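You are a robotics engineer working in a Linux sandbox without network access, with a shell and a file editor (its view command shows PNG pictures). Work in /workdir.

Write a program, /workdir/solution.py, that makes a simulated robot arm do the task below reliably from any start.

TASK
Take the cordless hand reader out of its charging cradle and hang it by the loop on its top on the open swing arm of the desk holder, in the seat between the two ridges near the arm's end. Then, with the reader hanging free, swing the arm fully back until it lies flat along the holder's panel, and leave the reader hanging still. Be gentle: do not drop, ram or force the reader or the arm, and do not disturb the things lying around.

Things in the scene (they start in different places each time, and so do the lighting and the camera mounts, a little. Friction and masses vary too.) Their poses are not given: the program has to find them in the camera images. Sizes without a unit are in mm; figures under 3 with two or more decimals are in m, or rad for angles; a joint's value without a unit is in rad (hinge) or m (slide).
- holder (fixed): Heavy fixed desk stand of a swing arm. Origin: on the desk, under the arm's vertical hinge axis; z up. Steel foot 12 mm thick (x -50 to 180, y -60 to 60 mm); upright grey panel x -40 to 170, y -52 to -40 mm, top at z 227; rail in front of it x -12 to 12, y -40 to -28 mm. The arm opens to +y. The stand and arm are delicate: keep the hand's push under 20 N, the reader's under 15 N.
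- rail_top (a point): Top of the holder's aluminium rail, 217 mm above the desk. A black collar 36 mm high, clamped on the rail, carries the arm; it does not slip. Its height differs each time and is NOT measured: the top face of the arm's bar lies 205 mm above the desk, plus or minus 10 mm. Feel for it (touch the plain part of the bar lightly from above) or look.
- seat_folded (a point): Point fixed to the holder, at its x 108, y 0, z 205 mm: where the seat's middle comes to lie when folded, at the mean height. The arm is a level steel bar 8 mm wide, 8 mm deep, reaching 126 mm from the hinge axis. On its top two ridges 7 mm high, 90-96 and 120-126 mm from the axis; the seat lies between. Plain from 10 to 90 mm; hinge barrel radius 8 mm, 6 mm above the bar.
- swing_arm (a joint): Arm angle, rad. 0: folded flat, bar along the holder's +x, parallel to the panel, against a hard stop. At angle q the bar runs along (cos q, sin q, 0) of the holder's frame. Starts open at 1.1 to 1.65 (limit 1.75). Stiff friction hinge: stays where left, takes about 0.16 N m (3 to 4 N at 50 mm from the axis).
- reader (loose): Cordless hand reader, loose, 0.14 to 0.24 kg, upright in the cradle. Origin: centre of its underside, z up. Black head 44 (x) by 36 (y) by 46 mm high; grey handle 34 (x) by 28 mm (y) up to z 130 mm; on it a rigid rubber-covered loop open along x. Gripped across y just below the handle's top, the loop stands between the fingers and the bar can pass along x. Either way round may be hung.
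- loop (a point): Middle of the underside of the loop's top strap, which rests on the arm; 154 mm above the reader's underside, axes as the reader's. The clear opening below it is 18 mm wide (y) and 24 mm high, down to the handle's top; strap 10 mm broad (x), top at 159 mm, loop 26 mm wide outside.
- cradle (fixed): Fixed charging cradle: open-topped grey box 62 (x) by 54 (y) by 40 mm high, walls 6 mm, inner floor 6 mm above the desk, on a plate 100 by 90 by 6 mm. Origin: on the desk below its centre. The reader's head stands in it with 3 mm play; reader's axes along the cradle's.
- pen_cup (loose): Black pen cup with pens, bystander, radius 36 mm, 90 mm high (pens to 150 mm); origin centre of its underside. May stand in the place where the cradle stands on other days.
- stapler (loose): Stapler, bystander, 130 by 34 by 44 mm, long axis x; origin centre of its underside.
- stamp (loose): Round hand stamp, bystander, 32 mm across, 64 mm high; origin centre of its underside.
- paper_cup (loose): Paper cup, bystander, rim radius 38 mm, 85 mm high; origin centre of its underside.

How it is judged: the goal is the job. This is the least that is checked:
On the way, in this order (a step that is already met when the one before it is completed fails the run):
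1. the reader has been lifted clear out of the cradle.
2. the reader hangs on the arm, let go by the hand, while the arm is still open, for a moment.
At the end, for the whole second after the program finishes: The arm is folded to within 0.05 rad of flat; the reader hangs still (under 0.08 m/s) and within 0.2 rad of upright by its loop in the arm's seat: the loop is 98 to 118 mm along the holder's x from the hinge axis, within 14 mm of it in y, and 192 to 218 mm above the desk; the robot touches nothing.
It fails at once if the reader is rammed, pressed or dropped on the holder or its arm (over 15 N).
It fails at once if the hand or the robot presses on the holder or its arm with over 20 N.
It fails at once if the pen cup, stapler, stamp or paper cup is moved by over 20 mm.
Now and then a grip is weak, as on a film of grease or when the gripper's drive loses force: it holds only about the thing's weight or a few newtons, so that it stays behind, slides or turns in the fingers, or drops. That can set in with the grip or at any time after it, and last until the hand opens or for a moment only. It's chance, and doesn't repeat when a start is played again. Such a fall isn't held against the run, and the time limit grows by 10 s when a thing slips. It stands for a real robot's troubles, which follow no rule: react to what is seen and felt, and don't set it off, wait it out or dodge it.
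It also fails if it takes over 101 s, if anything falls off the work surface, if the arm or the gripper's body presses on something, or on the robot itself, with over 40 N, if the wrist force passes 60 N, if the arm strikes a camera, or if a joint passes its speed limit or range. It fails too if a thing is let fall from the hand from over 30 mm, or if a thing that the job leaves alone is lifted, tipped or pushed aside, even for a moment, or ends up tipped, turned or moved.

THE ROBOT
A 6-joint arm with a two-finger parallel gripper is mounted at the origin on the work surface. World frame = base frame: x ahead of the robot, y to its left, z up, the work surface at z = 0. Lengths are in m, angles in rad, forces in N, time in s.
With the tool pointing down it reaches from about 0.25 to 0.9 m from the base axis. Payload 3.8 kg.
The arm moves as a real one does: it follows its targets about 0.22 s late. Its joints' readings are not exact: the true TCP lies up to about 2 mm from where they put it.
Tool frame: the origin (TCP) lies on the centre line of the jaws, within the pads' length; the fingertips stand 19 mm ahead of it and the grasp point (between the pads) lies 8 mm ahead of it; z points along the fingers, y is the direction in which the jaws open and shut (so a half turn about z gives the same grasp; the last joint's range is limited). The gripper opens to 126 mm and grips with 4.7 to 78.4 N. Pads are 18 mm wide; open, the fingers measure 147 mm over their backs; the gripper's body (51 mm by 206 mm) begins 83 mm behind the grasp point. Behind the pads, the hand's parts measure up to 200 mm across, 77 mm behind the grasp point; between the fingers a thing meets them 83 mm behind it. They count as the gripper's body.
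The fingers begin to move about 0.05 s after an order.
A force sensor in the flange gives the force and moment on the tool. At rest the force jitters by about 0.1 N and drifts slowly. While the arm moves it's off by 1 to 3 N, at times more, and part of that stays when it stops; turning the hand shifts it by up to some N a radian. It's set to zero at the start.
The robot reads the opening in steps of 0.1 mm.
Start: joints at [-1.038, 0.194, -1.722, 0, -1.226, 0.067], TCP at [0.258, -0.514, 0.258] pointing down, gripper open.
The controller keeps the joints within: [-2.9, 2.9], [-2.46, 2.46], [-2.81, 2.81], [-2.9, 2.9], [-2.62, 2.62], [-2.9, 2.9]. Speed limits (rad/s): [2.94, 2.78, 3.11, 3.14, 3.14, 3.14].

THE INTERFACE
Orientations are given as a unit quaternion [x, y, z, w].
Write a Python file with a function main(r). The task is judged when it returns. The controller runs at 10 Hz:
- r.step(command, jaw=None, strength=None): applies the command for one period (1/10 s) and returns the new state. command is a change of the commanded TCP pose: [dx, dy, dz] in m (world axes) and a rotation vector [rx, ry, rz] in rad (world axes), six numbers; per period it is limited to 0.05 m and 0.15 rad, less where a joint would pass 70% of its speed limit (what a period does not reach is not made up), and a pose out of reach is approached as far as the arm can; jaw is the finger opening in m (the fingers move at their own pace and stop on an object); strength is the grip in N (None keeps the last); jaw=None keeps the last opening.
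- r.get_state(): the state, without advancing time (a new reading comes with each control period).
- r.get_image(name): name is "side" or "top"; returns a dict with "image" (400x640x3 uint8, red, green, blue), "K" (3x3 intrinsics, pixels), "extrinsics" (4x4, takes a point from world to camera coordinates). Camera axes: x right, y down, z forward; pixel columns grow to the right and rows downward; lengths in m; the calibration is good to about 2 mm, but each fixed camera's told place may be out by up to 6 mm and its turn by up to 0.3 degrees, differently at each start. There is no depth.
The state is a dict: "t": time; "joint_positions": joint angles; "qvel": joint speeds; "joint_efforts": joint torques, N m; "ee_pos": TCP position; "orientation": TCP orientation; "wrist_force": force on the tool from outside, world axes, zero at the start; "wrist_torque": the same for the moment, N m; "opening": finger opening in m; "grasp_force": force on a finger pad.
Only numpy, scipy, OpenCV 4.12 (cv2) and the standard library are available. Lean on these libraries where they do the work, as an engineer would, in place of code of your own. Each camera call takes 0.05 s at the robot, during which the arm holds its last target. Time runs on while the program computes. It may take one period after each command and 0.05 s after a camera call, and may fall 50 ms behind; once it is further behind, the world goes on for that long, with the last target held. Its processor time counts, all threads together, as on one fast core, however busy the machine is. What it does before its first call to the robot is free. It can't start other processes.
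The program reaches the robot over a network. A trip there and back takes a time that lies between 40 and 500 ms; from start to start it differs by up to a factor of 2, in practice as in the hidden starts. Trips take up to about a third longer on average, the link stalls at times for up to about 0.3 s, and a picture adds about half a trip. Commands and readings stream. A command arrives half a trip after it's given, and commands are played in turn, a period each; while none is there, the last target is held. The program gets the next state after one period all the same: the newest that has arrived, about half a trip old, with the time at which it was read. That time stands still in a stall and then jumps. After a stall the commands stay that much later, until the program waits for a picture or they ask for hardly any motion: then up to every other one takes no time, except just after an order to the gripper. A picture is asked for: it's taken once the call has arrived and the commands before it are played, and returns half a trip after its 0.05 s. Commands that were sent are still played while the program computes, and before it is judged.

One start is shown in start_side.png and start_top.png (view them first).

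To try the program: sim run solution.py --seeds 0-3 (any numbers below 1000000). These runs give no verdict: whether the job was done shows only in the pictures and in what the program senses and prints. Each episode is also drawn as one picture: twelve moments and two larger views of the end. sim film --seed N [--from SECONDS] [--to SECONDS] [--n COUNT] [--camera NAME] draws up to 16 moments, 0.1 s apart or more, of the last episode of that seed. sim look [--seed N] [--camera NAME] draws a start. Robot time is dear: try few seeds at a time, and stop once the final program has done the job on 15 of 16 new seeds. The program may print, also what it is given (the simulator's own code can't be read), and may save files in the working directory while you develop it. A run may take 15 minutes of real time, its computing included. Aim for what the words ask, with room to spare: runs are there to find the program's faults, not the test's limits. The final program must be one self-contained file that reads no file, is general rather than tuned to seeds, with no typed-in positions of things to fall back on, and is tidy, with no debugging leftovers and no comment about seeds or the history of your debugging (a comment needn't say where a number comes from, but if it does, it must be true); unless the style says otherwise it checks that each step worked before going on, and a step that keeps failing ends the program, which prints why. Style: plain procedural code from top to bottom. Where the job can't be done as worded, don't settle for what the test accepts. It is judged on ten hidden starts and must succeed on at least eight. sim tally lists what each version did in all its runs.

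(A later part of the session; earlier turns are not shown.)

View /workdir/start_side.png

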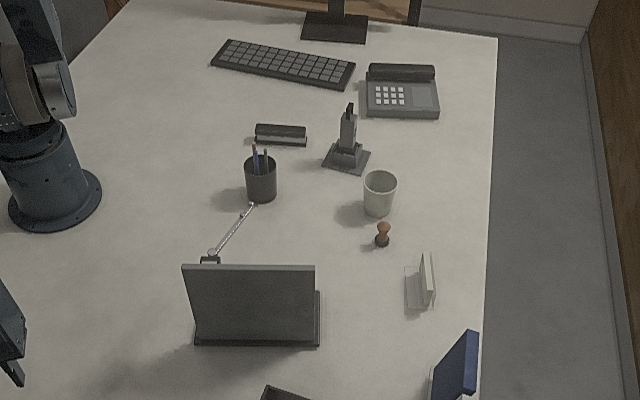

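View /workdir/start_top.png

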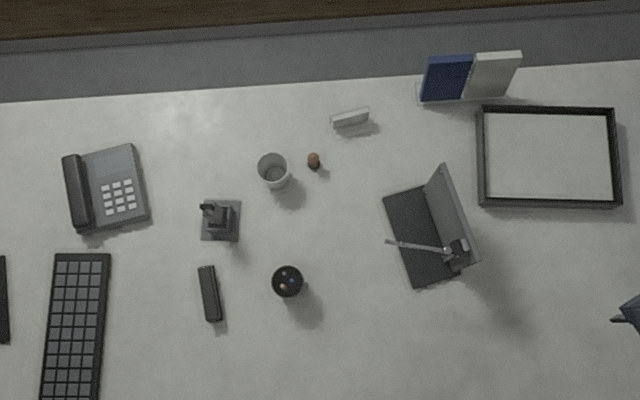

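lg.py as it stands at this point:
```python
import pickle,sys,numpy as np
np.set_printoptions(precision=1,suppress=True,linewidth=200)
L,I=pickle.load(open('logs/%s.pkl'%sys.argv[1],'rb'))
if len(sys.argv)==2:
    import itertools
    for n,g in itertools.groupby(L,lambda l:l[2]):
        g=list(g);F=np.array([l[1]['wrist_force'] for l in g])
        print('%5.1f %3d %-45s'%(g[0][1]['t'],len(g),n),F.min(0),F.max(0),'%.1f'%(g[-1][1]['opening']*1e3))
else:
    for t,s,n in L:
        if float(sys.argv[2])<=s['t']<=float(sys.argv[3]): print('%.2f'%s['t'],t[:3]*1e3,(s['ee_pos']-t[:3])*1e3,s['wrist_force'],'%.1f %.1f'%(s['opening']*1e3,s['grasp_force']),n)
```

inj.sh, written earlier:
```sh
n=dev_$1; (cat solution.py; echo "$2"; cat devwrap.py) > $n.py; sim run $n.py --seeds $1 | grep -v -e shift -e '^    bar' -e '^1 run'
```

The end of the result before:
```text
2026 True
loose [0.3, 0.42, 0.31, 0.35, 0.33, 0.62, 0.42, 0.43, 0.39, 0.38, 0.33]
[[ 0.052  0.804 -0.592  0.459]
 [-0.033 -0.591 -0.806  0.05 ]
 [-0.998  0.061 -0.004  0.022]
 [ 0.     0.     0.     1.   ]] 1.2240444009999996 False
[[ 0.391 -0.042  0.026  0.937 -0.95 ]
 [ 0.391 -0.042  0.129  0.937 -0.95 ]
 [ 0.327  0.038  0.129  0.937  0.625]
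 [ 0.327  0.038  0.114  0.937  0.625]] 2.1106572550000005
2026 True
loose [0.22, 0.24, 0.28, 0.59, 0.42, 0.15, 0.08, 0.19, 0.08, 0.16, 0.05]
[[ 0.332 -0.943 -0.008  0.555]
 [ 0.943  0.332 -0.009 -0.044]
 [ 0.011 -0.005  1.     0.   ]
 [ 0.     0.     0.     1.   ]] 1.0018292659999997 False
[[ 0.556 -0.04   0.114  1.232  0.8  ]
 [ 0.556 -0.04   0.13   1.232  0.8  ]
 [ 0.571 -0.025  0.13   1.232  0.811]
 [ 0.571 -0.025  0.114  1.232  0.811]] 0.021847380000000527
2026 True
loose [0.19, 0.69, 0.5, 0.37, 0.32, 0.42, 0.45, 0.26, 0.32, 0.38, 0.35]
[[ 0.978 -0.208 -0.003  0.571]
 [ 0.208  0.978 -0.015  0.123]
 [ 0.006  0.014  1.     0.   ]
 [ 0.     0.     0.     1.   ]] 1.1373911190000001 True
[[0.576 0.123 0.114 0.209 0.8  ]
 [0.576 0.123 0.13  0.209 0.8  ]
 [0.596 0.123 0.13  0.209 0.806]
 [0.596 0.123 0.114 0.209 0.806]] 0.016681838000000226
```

```bash
cd /workdir; sh inj.sh 1 "INJ=('carry/follow',14,3)" > a1 & sh inj.sh 4 "INJ=('hang/creep/step',8,3)" > a2 ; wait; cat a1 a2
```

```text
seed 1: ran (95.11 s, 5.07 s of it while the program computed)
  peaks (forces smoothed over 0.04 s; joint_speed as a share of its limit): {'wrist_N': 17.59, 'joint_speed': 0.64}
  printed:
    creep contact [-0.3851  0.5579  2.1761] 21.5167 0.000488
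    grip -2.9397164399389903 [-0.0065 -0.0783] 0.56 turned -2.8071208452413736 -0.0007536479465068465 0.56 29.1167
    carry (np.float64(0.1200115190781645), np.float64(0.02200000000000003))
    inject 0.0285 30.775
    inject 0.0285 30.875
    inject 0.0285 30.975
    inject 0 31.075
    The reader is not in the seat yet; looking for it.
    arm [0.0018] 0.6009984940444856
    hanging [ 0.0958  0.0011 -0.0016  0.0073 -0.0393] 0.16648621741694566
    loose [0.29, 0.27, 0.35, 0.3, 0.31, 0.56, 0.65, 0.23, 0.26, 0.43, 0.45]
    creep contact [1.3604 3.0306 9.7381] 51.0083 0.033794
    The reader is not in the seat yet; looking for it.
    arm [-0.0003] 0.611782786675623
    hanging [ 0.0877  0.0019  0.0141 -0.0067 -0.0479] 0.13331686463844838
    loose [0.3, 0.65, 0.46, 0.36, 0.3, 0.34, 0.35, 0.39, 0.37, 0.32, 0.35]
    grip -6.098039491300934 [0.0052 0.572 ] 0.67 turned -3.6478422524331564 0.0179862193479411 0.69 64.6333
    carry (np.float64(0.16069728127857855), np.float64(0.02200000000000003))
    grip -3.4167419245991817 [ 0.0239 -1.4575] 0.6 turned 3.7457342292019753 -0.08320803263996839 0.55 68.8167
    creep contact [0.3057 0.1692 1.4068] 79.125 0.027938
    seat 11.714502026071187
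    hanging [ 0.108  -0.0014  0.0099  0.0132  0.0867] 0.712474339061421
    fold 0.014029999999999999 0.003722467522565726 [ 1.3147 14.7932  1.5376]
    arm [0.0072] 0.610573314301256
    hanging [ 0.1097 -0.0015  0.0046  0.0106  0.0583] 0.5301700120896913
    hanging [ 0.1097 -0.0017  0.0065  0.0098  0.0643] 0.527552579705894
    Done: the reader hangs in the seat and the arm is at 0.003 rad.
    log /workdir/logs/4309152910.pkl
seed 1 drawn, picture: /workdir/pics/film_30_1.png
seed 4: ran (90.58 s, 3.61 s of it while the program computed)
  peaks (forces smoothed over 0.04 s; joint_speed as a share of its limit): {'wrist_N': 15.54, 'joint_speed': 0.38}
  printed:
    creep contact [-0.3563  0.2318  1.8033] 19.2583 0.000488
    grip -2.235798562714098 [-0.0169 -0.1146] 0.62 turned -2.026635768460337 0.001835341708899375 0.62 27.0583
    carry (np.float64(0.16998384910112674), np.float64(0.022000000000000016))
    grip -2.347777871546841 [-0.0051  0.2292] 0.54 turned -2.184581784247841 -0.0014793379220596119 0.54 30.225
    inject 0.0285 32.6583
    inject 0.0285 32.7583
    inject 0.0285 32.8583
    creep contact [-0.2443 -0.4209  2.4638] 32.9583 0.028426
    inject 0 32.9583
    The reader is not in the seat yet; looking for it.
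    arm [-0.0009] 0.5418090992379738
    hanging [ 0.1115  0.0004 -0.0049  0.0141 -0.0025] 0.2585117413296765
    loose [0.23, 0.24, 0.25, 0.61, 0.45, 0.16, 0.08, 0.2, 0.09, 0.16, 0.05]
    creep contact [-1.3861  0.4873  5.7857] 48.7 0.027694
    The reader is not in the seat yet; looking for it.
    arm [0.0009] 0.5352683074633354
    hanging [ 0.1276 -0.0002  0.0008  0.0072  0.0535] 0.21554416249087424
    loose [0.22, 0.23, 0.28, 0.61, 0.44, 0.16, 0.06, 0.2, 0.08, 0.17, 0.06]
    grip 1.7809348468540818 [ 0.0029 -0.2401] 0.56 turned 0.675505893246238 -0.03543377222738904 0.55 61.35
    carry (np.float64(0.0924664657668705), np.float64(0.02173742548811838))
    grip -5.413876802739029 [ 0.0083 -0.2392] 0.55 turned -5.302499208948421 0.003963144337029481 0.54 63.2333
    creep contact [-0.383  -0.0791  1.2798] 73.8167 0.028182
    seat 12.456377338180834
    hanging [ 0.1081  0.0004  0.0035 -0.0167  0.0222] 0.5333094763293242
    fold 0.013542 0.003671163018691672 [6.2984 8.2675 1.9602]
    arm [0.0046] 0.6216284348625305
    hanging [ 0.1095 -0.0008  0.0031  0.005  -0.0411] 0.5526733455462891
    hanging [ 0.1092 -0.001   0.0011  0.0031 -0.0437] 0.551208739018608
    Done: the reader hangs in the seat and the arm is at -0.001 rad.
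    log /workdir/logs/4304198182.pkl
seed 4 drawn, picture: /workdir/pics/film_31_4.png
```

```bash
cd /workdir; python3 lg.py 4309152910 | sed -n '30,75p'; python3 lg.py 4309152910 47.5 52.5;  python3 lg.py 4304198182 47.5 50; sim film --seed 1 --from 40 --to 56 --n 12
```

```text
 29.6  18 hang_reader/carry/follow/step                 [ 0.2  2.  -2.6] [2.3 6.4 2. ] 23.7
 31.4  10 hang_reader/carry/see_grip/settle/step        [-0.8  4.3 -0.5] [-0.2  6.5 10.4] 0.5
 32.4   2 hang_reader/carry/put_down/see_grip/settle/step [-0.5  6.1  0.3] [-0.4  6.3  0.4] 0.5
 32.6   5 hang_reader/carry/put_down/release/let_go/wait/step [-0.8  6.1  0.2] [-0.4  6.3  0.6] 54.5
 33.1  12 hang_reader/carry/put_down/release/move_to_height/move/follow/step [-0.9  5.1 -1. ] [0.1 6.7 0.5] 60.0
 34.3  20 hang_reader/find_again/park/move_over/move/follow/step [-1.1  5.4 -0.5] [0.2 7.1 1.1] 60.0
 36.3   3 hang_reader/find_again/park/wait/step         [-0.7  5.2 -0.1] [-0.4  5.7  0.6] 60.0
 39.1  42 hang_reader/rescue/move/follow/step           [-3.1  2.4 -0.1] [0.3 5.9 3.7] 60.0
 43.3   5 hang_reader/rescue/close_on_handle/settle/step [-2.6  2.6  1.7] [-2.2  3.1  2.1] 60.0
 43.8   5 hang_reader/rescue/close_on_handle/close_gently/step [-2.3  2.1  1.6] [-1.9  2.6  2.2] 34.4
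 44.3   4 hang_reader/rescue/close_on_handle/close_gently/wait/step [-2.3  1.7  1.8] [-2.2  2.   2. ] 34.4
 44.7   1 hang_reader/rescue/close_on_handle/step       [-2.3  1.9  1.8] [-2.3  1.9  1.8] 34.4
 44.8   3 hang_reader/rescue/close_on_handle/wait/step  [-2.5  2.6  1.5] [-2.3  2.8  1.8] 33.8
 45.1  35 hang_reader/rescue/move/follow/step           [-3.1  2.1 -3.5] [0.7 6.7 1.8] 33.8
 48.6   4 hang_reader/rescue/creep/settle/step          [-0.7  6.3 -3.8] [ 0.2  6.4 -3.6] 33.8
 49.0  21 hang_reader/rescue/creep/step                 [-0.5  5.7 -4. ] [1.2 9.4 6.6] 33.8
 51.1   5 hang_reader/rescue/let_go/wait/step           [-0.5  6.5 -2.3] [ 3.2 10.  14.4] 57.1
 51.6  17 hang_reader/rescue/move/follow/step           [-1.1  5.8 -3.1] [ 0.   7.2 -1.9] 60.0
 53.3  20 hang_reader/find_again/park/move_over/move/follow/step [-1.4  5.5 -2.7] [0.4 8.  0.6] 60.0
 55.3   3 hang_reader/find_again/park/wait/step         [-1.2  5.3 -0. ] [-0.3  5.9  0.9] 60.0
 56.7  23 hang_reader/lift/grasp/move_over/move/follow/step [-1.2  1.1 -0.6] [2.2 6.4 1.1] 60.0
 59.0  18 hang_reader/lift/grasp/move_to_height/move/follow/step [ 0.5  0.7 -0.2] [1.8 1.7 1.4] 60.0
 60.8   5 hang_reader/lift/grasp/close_on_handle/settle/step [0.8 1.1 0.3] [1.4 1.6 0.7] 60.0
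 61.3   7 hang_reader/lift/grasp/close_on_handle/close_gently/step [0.7 0.8 0.1] [1.2 1.5 0.8] 28.3
 62.0   4 hang_reader/lift/grasp/close_on_handle/close_gently/wait/step [0.9 1.3 0.4] [1.1 1.5 0.5] 28.3
 62.4   1 hang_reader/lift/grasp/close_on_handle/step   [1.  1.4 0.5] [1.  1.4 0.5] 28.3
 62.5   3 hang_reader/lift/grasp/close_on_handle/wait/step [0.9 1.3 0.5] [1.  1.6 0.7] 27.9
 62.8  14 hang_reader/lift/move_to_height/move/follow/step [ 0.8  0.8 -2.1] [1.8 1.7 0.6] 27.9
 64.2   5 hang_reader/lift/see_grip/settle/step         [ 0.7  0.6 -1. ] [ 1.4  1.2 -0.8] 27.9
 65.1  30 hang_reader/carry/follow/step                 [-2.4  1.1 -1.8] [ 1.5  6.6 -0.4] 27.9
 68.1   8 hang_reader/carry/see_grip/settle/step        [-2.6  5.8 -1.4] [-1.8  6.3 -0.8] 27.9
 69.2   9 hang_reader/hang/follow/step                  [-2.9  5.9 -1.8] [-2.4  6.5 -0.8] 27.9
 70.1   5 hang_reader/hang/creep/settle/step            [-2.4  6.1 -1.3] [-1.9  6.2 -0.8] 27.9
 70.6  51 hang_reader/hang/creep/step                   [-2.6  5.9 -1.7] [-1.6  6.8 -0.5] 27.9
 75.7   2 hang_reader/hang/creep/settle/step            [-2.1  6.5 -0.9] [-2.1  6.6 -0.9] 27.9
 75.9  33 hang_reader/hang/creep/step                   [-2.7  5.7 -1.4] [-1.9  6.7  0.4] 27.9
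 79.2   5 hang_reader/hang/release/let_go/wait/step     [-3.   6.1  0.5] [-2.   6.4  1.8] 54.7
 79.7  13 hang_reader/hang/release/move_to_height/move/follow/step [-2.6  5.4 -0.7] [-1.   6.6  0.6] 60.0
 81.2   5 fold_arm/fold/move_over/move/follow/step      [-2.6  5.9  0.1] [-2.3  7.3  0.6] 22.2
 81.7  14 fold_arm/fold/move_to_height/move/follow/step [-3.   5.7 -0. ] [-1.9  6.6  1. ] 22.0
 83.1   8 fold_arm/fold/move/follow/step                [-2.9  6.   0. ] [-1.8  6.3  0.8] 22.0
 83.9  44 fold_arm/fold/follow/step                     [-5.8  4.7 -1.5] [2.1 8.5 2.2] 22.1
 88.3   3 fold_arm/fold/settle/step                     [2.  7.3 0.8] [2.  7.8 1.1] 22.1
 88.6   9 fold_arm/fold/close_gently/step               [1.9 7.5 0.9] [ 2.4 12.   1.3] 14.4
 89.5   4 fold_arm/fold/close_gently/wait/step          [ 1.3 14.8  1.5] [ 1.5 15.   1.8] 14.0
 89.9   3 fold_arm/fold/wait/step                       [0.9 4.7 0.1] [ 1.3 14.8  1.5] 25.1
47.51 [354.5   8.5 128.7] [  6.4 -16.3  -2.9] [-0.1  4.6  0.6] 33.8 69.1 hang_reader/rescue/move/follow/step
47.61 [350.2  13.8 128.7] [  6.  -16.5  -2.7] [0.1 4.4 0.1] 33.8 69.1 hang_reader/rescue/move/follow/step
47.71 [346.   19.  128.7] [  5.8 -16.6  -3.7] [-0.   5.5 -0.9] 33.8 69.1 hang_reader/rescue/move/follow/step
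47.81 [342.   24.  128.7] [  4.7 -15.9  -2.9] [-0.9  5.4 -0.3] 33.8 69.1 hang_reader/rescue/move/follow/step
47.91 [338.3  28.5 128.7] [  5.4 -15.   -1.8] [-0.6  6.  -1.1] 33.8 69.1 hang_reader/rescue/move/follow/step
48.01 [335.   32.6 128.7] [  5.7 -14.1  -1.4] [ 0.1  5.9 -0.5] 33.8 69.1 hang_reader/rescue/move/follow/step
48.11 [332.1  36.2 128.7] [  5.4 -13.   -1.1] [-0.   5.9 -2. ] 33.8 69.1 hang_reader/rescue/move/follow/step
48.21 [329.8  39.1 128.7] [  4.8 -11.6  -0.9] [ 0.7  6.6 -2.9] 33.8 69.1 hang_reader/rescue/move/follow/step
48.31 [328.   41.4 128.7] [ 4.  -9.9 -0.6] [-0.7  6.3 -3. ] 33.8 69.1 hang_reader/rescue/move/follow/step
48.41 [326.9  42.7 128.7] [ 2.7 -7.8 -0.4] [ 0.   6.6 -2.7] 33.8 69.1 hang_reader/rescue/move/follow/step
48.51 [326.5  43.2 128.7] [ 1.1 -5.4 -0.3] [-0.1  6.7 -3.5] 33.8 69.1 hang_reader/rescue/move/follow/step
48.61 [326.5  43.2 128.7] [-0.4 -3.1 -0.2] [-0.7  6.4 -3.8] 33.8 69.1 hang_reader/rescue/creep/settle/step
48.71 [326.5  43.2 128.7] [-0.9 -1.5 -0.2] [ 0.1  6.3 -3.7] 33.8 69.1 hang_reader/rescue/creep/settle/step
48.81 [326.5  43.2 128.7] [-0.5 -0.6 -0.2] [-0.   6.3 -3.7] 33.8 69.1 hang_reader/rescue/creep/settle/step
48.91 [326.5  43.2 128.7] [-0.4 -0.4 -0.1] [ 0.2  6.4 -3.6] 33.8 69.1 hang_reader/rescue/creep/settle/step
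49.01 [326.5  43.2 128.7] [-0.4 -0.4 -0. ] [ 0.1  6.  -3.3] 33.8 69.1 hang_reader/rescue/creep/step
49.11 [326.5  43.2 127.9] [-0.3 -0.3  0.8] [-0.2  6.1 -3.5] 33.8 69.1 hang_reader/rescue/creep/step
49.21 [326.5  43.2 127.1] [-0.2 -0.2  1.5] [-0.2  6.  -3.3] 33.8 69.1 hang_reader/rescue/creep/step
49.31 [326.5  43.2 126.3] [-0.2 -0.2  2. ] [ 0.1  6.2 -3.7] 33.8 69.1 hang_reader/rescue/creep/step
49.41 [326.5  43.2 125.5] [-0.4 -0.2  2.4] [-0.2  6.1 -4. ] 33.8 69.1 hang_reader/rescue/creep/step
49.51 [326.5  43.2 124.8] [-0.6 -0.4  2.7] [-0.1  5.9 -3.7] 33.8 69.1 hang_reader/rescue/creep/step
49.61 [326.5  43.2 124. ] [-0.8 -0.5  3. ] [-0.3  6.3 -3.6] 33.8 69.1 hang_reader/rescue/creep/step
49.71 [326.5  43.2 123.2] [-0.9 -0.6  3.3] [-0.4  5.7 -3.3] 33.8 69.1 hang_reader/rescue/creep/step
49.81 [326.5  43.2 122.4] [-0.2 -0.1  2.9] [-0.1  6.2 -3.3] 33.8 69.1 hang_reader/rescue/creep/step
49.91 [326.5  43.2 121.6] [0.2 0.1 2.8] [-0.4  6.2 -3.2] 33.8 69.1 hang_reader/rescue/creep/step
50.01 [326.5  43.2 120.9] [0.5 0.4 2.7] [-0.4  6.6 -3.4] 33.8 69.1 hang_reader/rescue/creep/step
50.11 [326.5  43.2 120.1] [0.8 0.5 2.7] [-0.4  6.5 -3.3] 33.8 69.1 hang_reader/rescue/creep/step
50.21 [326.5  43.2 119.3] [1.  0.7 2.7] [-0.5  6.3 -3.2] 33.8 69.1 hang_reader/rescue/creep/step
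50.31 [326.5  43.2 118.5] [1.2 0.8 2.7] [-0.5  6.6 -3.3] 33.8 69.1 hang_reader/rescue/creep/step
50.41 [326.5  43.2 117.7] [1.4 0.9 2.7] [-0.5  6.5 -2.8] 33.8 69.1 hang_reader/rescue/creep/step
50.51 [326.5  43.2 117. ] [1.1 0.7 2.6] [-0.5  6.4 -2.7] 33.8 69.1 hang_reader/rescue/creep/step
50.61 [326.5  43.2 116.2] [0.3 0.3 2.3] [ 0.2  6.  -2.6] 33.8 69.1 hang_reader/rescue/creep/step
50.71 [326.5  43.2 115.4] [0.1 0.1 2.2] [-0.4  6.3 -3.3] 33.8 69.1 hang_reader/rescue/creep/step
50.81 [326.5  43.2 114.6] [0.  0.1 2.2] [ 0.1  6.5 -3.1] 33.8 69.1 hang_reader/rescue/creep/step
50.91 [326.5  43.2 113.8] [0.  0.1 2.2] [ 0.2  7.  -2.6] 33.8 69.1 hang_reader/rescue/creep/step
51.01 [326.5  43.2 113.1] [ 0.1 -0.1  2.8] [1.2 9.4 6.6] 33.8 69.2 hang_reader/rescue/creep/step
51.11 [326.5  43.2 113.1] [ 0.5 -0.4  2.5] [ 3.2 10.  14.4] 33.7 69.4 hang_reader/rescue/let_go/wait/step
51.21 [326.5  43.2 113.1] [ 0.9 -0.3  1.4] [-0.5  7.1 -2.3] 36.2 0.1 hang_reader/rescue/let_go/wait/step
51.31 [326.5  43.2 113.1] [ 0.5 -0.4  0.4] [-0.3  6.5 -2.2] 37.6 0.2 hang_reader/rescue/let_go/wait/step
51.41 [326.5  43.2 113.1] [ 0.4 -0.5  0.1] [-0.2  6.7 -2.2] 42.7 0.0 hang_reader/rescue/let_go/wait/step
51.51 [326.5  43.2 113.1] [ 0.4 -0.5 -0. ] [-0.4  6.6 -2. ] 57.1 0.0 hang_reader/rescue/let_go/wait/step
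51.61 [327.1  44.3 114.8] [-0.2 -1.6 -1.8] [-0.4  6.7 -2.2] 59.7 0.0 hang_reader/rescue/move/follow/step
51.71 [328.8  47.3 119.3] [-1.9 -4.5 -6.3] [-0.3  6.6 -2. ] 59.9 0.0 hang_reader/rescue/move/follow/step
51.81 [331.3  51.5 125.7] [ -4.4  -8.7 -12.7] [-0.4  6.7 -2.1] 60.0 0.0 hang_reader/rescue/move/follow/step
51.91 [334.1  56.2 133. ] [ -7.3 -12.9 -19.9] [-0.2  6.3 -2.6] 60.0 0.0 hang_reader/rescue/move/follow/step
52.01 [336.9  61.  140.3] [-10.9 -15.7 -24. ] [-1.   5.8 -2.5] 60.0 0.0 hang_reader/rescue/move/follow/step
52.11 [339.3  65.2 146.7] [-10.1 -15.3 -24.4] [-0.6  6.1 -3.1] 60.0 0.0 hang_reader/rescue/move/follow/step
52.21 [341.   68.1 151.2] [ -7.8 -12.8 -21. ] [-0.3  6.2 -2.6] 60.0 0.0 hang_reader/rescue/move/follow/step
52.31 [341.7  69.2 153. ] [ -5.1  -9.  -14.9] [-0.1  6.5 -1.9] 60.0 0.0 hang_reader/rescue/move/follow/step
52.41 [341.7  69.2 157.1] [ -2.6  -4.9 -12.6] [-0.4  7.2 -2. ] 60.0 0.0 hang_reader/rescue/move/follow/step
47.50 [570.3 -24.3 120.1] [0.1 0.4 2.6] [ 4.7  1.7 -2.5] 27.7 70.0 hang_reader/rescue/creep/step
47.60 [570.3 -24.3 119.3] [0.3 0.5 2.6] [ 4.7  1.9 -2.4] 27.7 70.0 hang_reader/rescue/creep/step
47.70 [570.3 -24.3 118.6] [0.4 0.6 2.5] [ 4.8  2.  -2.7] 27.7 70.0 hang_reader/rescue/creep/step
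47.80 [570.3 -24.3 117.8] [0.4 0.6 2.5] [ 5.1  2.  -2.6] 27.7 70.0 hang_reader/rescue/creep/step
47.90 [570.3 -24.3 117. ] [0.5 0.7 2.5] [ 4.8  2.1 -2.4] 27.7 70.0 hang_reader/rescue/creep/step
48.00 [570.3 -24.3 116.2] [0.5 0.7 2.5] [ 5.2  2.  -2.3] 27.7 70.0 hang_reader/rescue/creep/step
48.10 [570.3 -24.3 115.4] [0.6 0.8 2.5] [ 5.   2.2 -2.5] 27.7 70.0 hang_reader/rescue/creep/step
48.20 [570.3 -24.3 114.6] [0.2 0.7 2.3] [ 4.6  2.  -2.7] 27.7 70.0 hang_reader/rescue/creep/step
48.30 [570.3 -24.3 113.8] [-0.4  0.5  2. ] [ 5.   1.8 -2.9] 27.7 70.0 hang_reader/rescue/creep/step
48.40 [570.3 -24.3 113.1] [-0.6  0.5  1.9] [ 5.3  1.9 -2.5] 27.7 70.0 hang_reader/rescue/creep/step
48.50 [570.3 -24.3 112.3] [-0.6  0.5  1.9] [ 5.6  1.8 -2.3] 27.7 70.0 hang_reader/rescue/creep/step
48.60 [570.3 -24.3 111.5] [-0.2  0.2  2.2] [ 5.3  2.1 -2.2] 27.7 70.0 hang_reader/rescue/creep/step
48.70 [570.3 -24.3 110.7] [-0.1  0.1  2.5] [3.6 2.4 3.3] 27.7 70.0 hang_reader/rescue/creep/step
48.80 [570.3 -24.3 110.7] [-0.  -0.1  2.4] [ 1.3  3.8 11.5] 27.6 70.0 hang_reader/rescue/let_go/wait/step
48.90 [570.3 -24.3 110.7] [ 0.2 -0.1  1.8] [ 5.7  2.9 -2.1] 29.5 0.0 hang_reader/rescue/let_go/wait/step
49.00 [570.3 -24.3 110.7] [ 0.3 -0.   0.6] [ 5.5  2.2 -0.3] 31.7 0.0 hang_reader/rescue/let_go/wait/step
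49.10 [570.3 -24.3 110.7] [ 0.1 -0.1 -0. ] [ 4.8  2.3 -0.6] 34.5 0.0 hang_reader/rescue/let_go/wait/step
49.20 [570.3 -24.3 110.7] [ 0.1 -0.1 -0.1] [ 5.   2.1 -0.3] 52.5 0.0 hang_reader/rescue/let_go/wait/step
49.30 [570.7 -22.8 112.2] [-0.3 -1.6 -1.6] [ 4.9  2.3 -0.3] 59.0 0.0 hang_reader/rescue/move/follow/step
49.40 [571.7 -18.9 116.1] [-1.3 -5.5 -5.6] [ 5.1  2.2 -0.3] 59.9 0.0 hang_reader/rescue/move/follow/step
49.50 [573.2 -13.3 121.7] [ -2.8 -11.1 -11.1] [ 5.   2.  -0.2] 60.0 0.0 hang_reader/rescue/move/follow/step
49.60 [574.9  -6.9 128. ] [ -4.5 -16.6 -17.5] [ 5.3  1.9 -0.5] 60.0 0.0 hang_reader/rescue/move/follow/step
49.70 [576.7  -0.5 134.4] [ -6.5 -20.7 -21.9] [ 5.4  1.1 -0.7] 60.0 0.0 hang_reader/rescue/move/follow/step
49.80 [578.2   5.  139.9] [ -6.9 -20.9 -23.2] [ 5.1  2.1 -1. ] 60.0 0.0 hang_reader/rescue/move/follow/step
49.90 [579.2   9.  143.9] [ -5.6 -18.3 -21.5] [ 4.5  2.2 -1. ] 60.0 0.0 hang_reader/rescue/move/follow/step
50.00 [579.6  10.5 145.4] [ -3.8 -13.3 -15.9] [ 4.8  1.9 -0.9] 60.0 0.0 hang_reader/rescue/move/follow/step
picture: /workdir/pics/part_1_1.png
```

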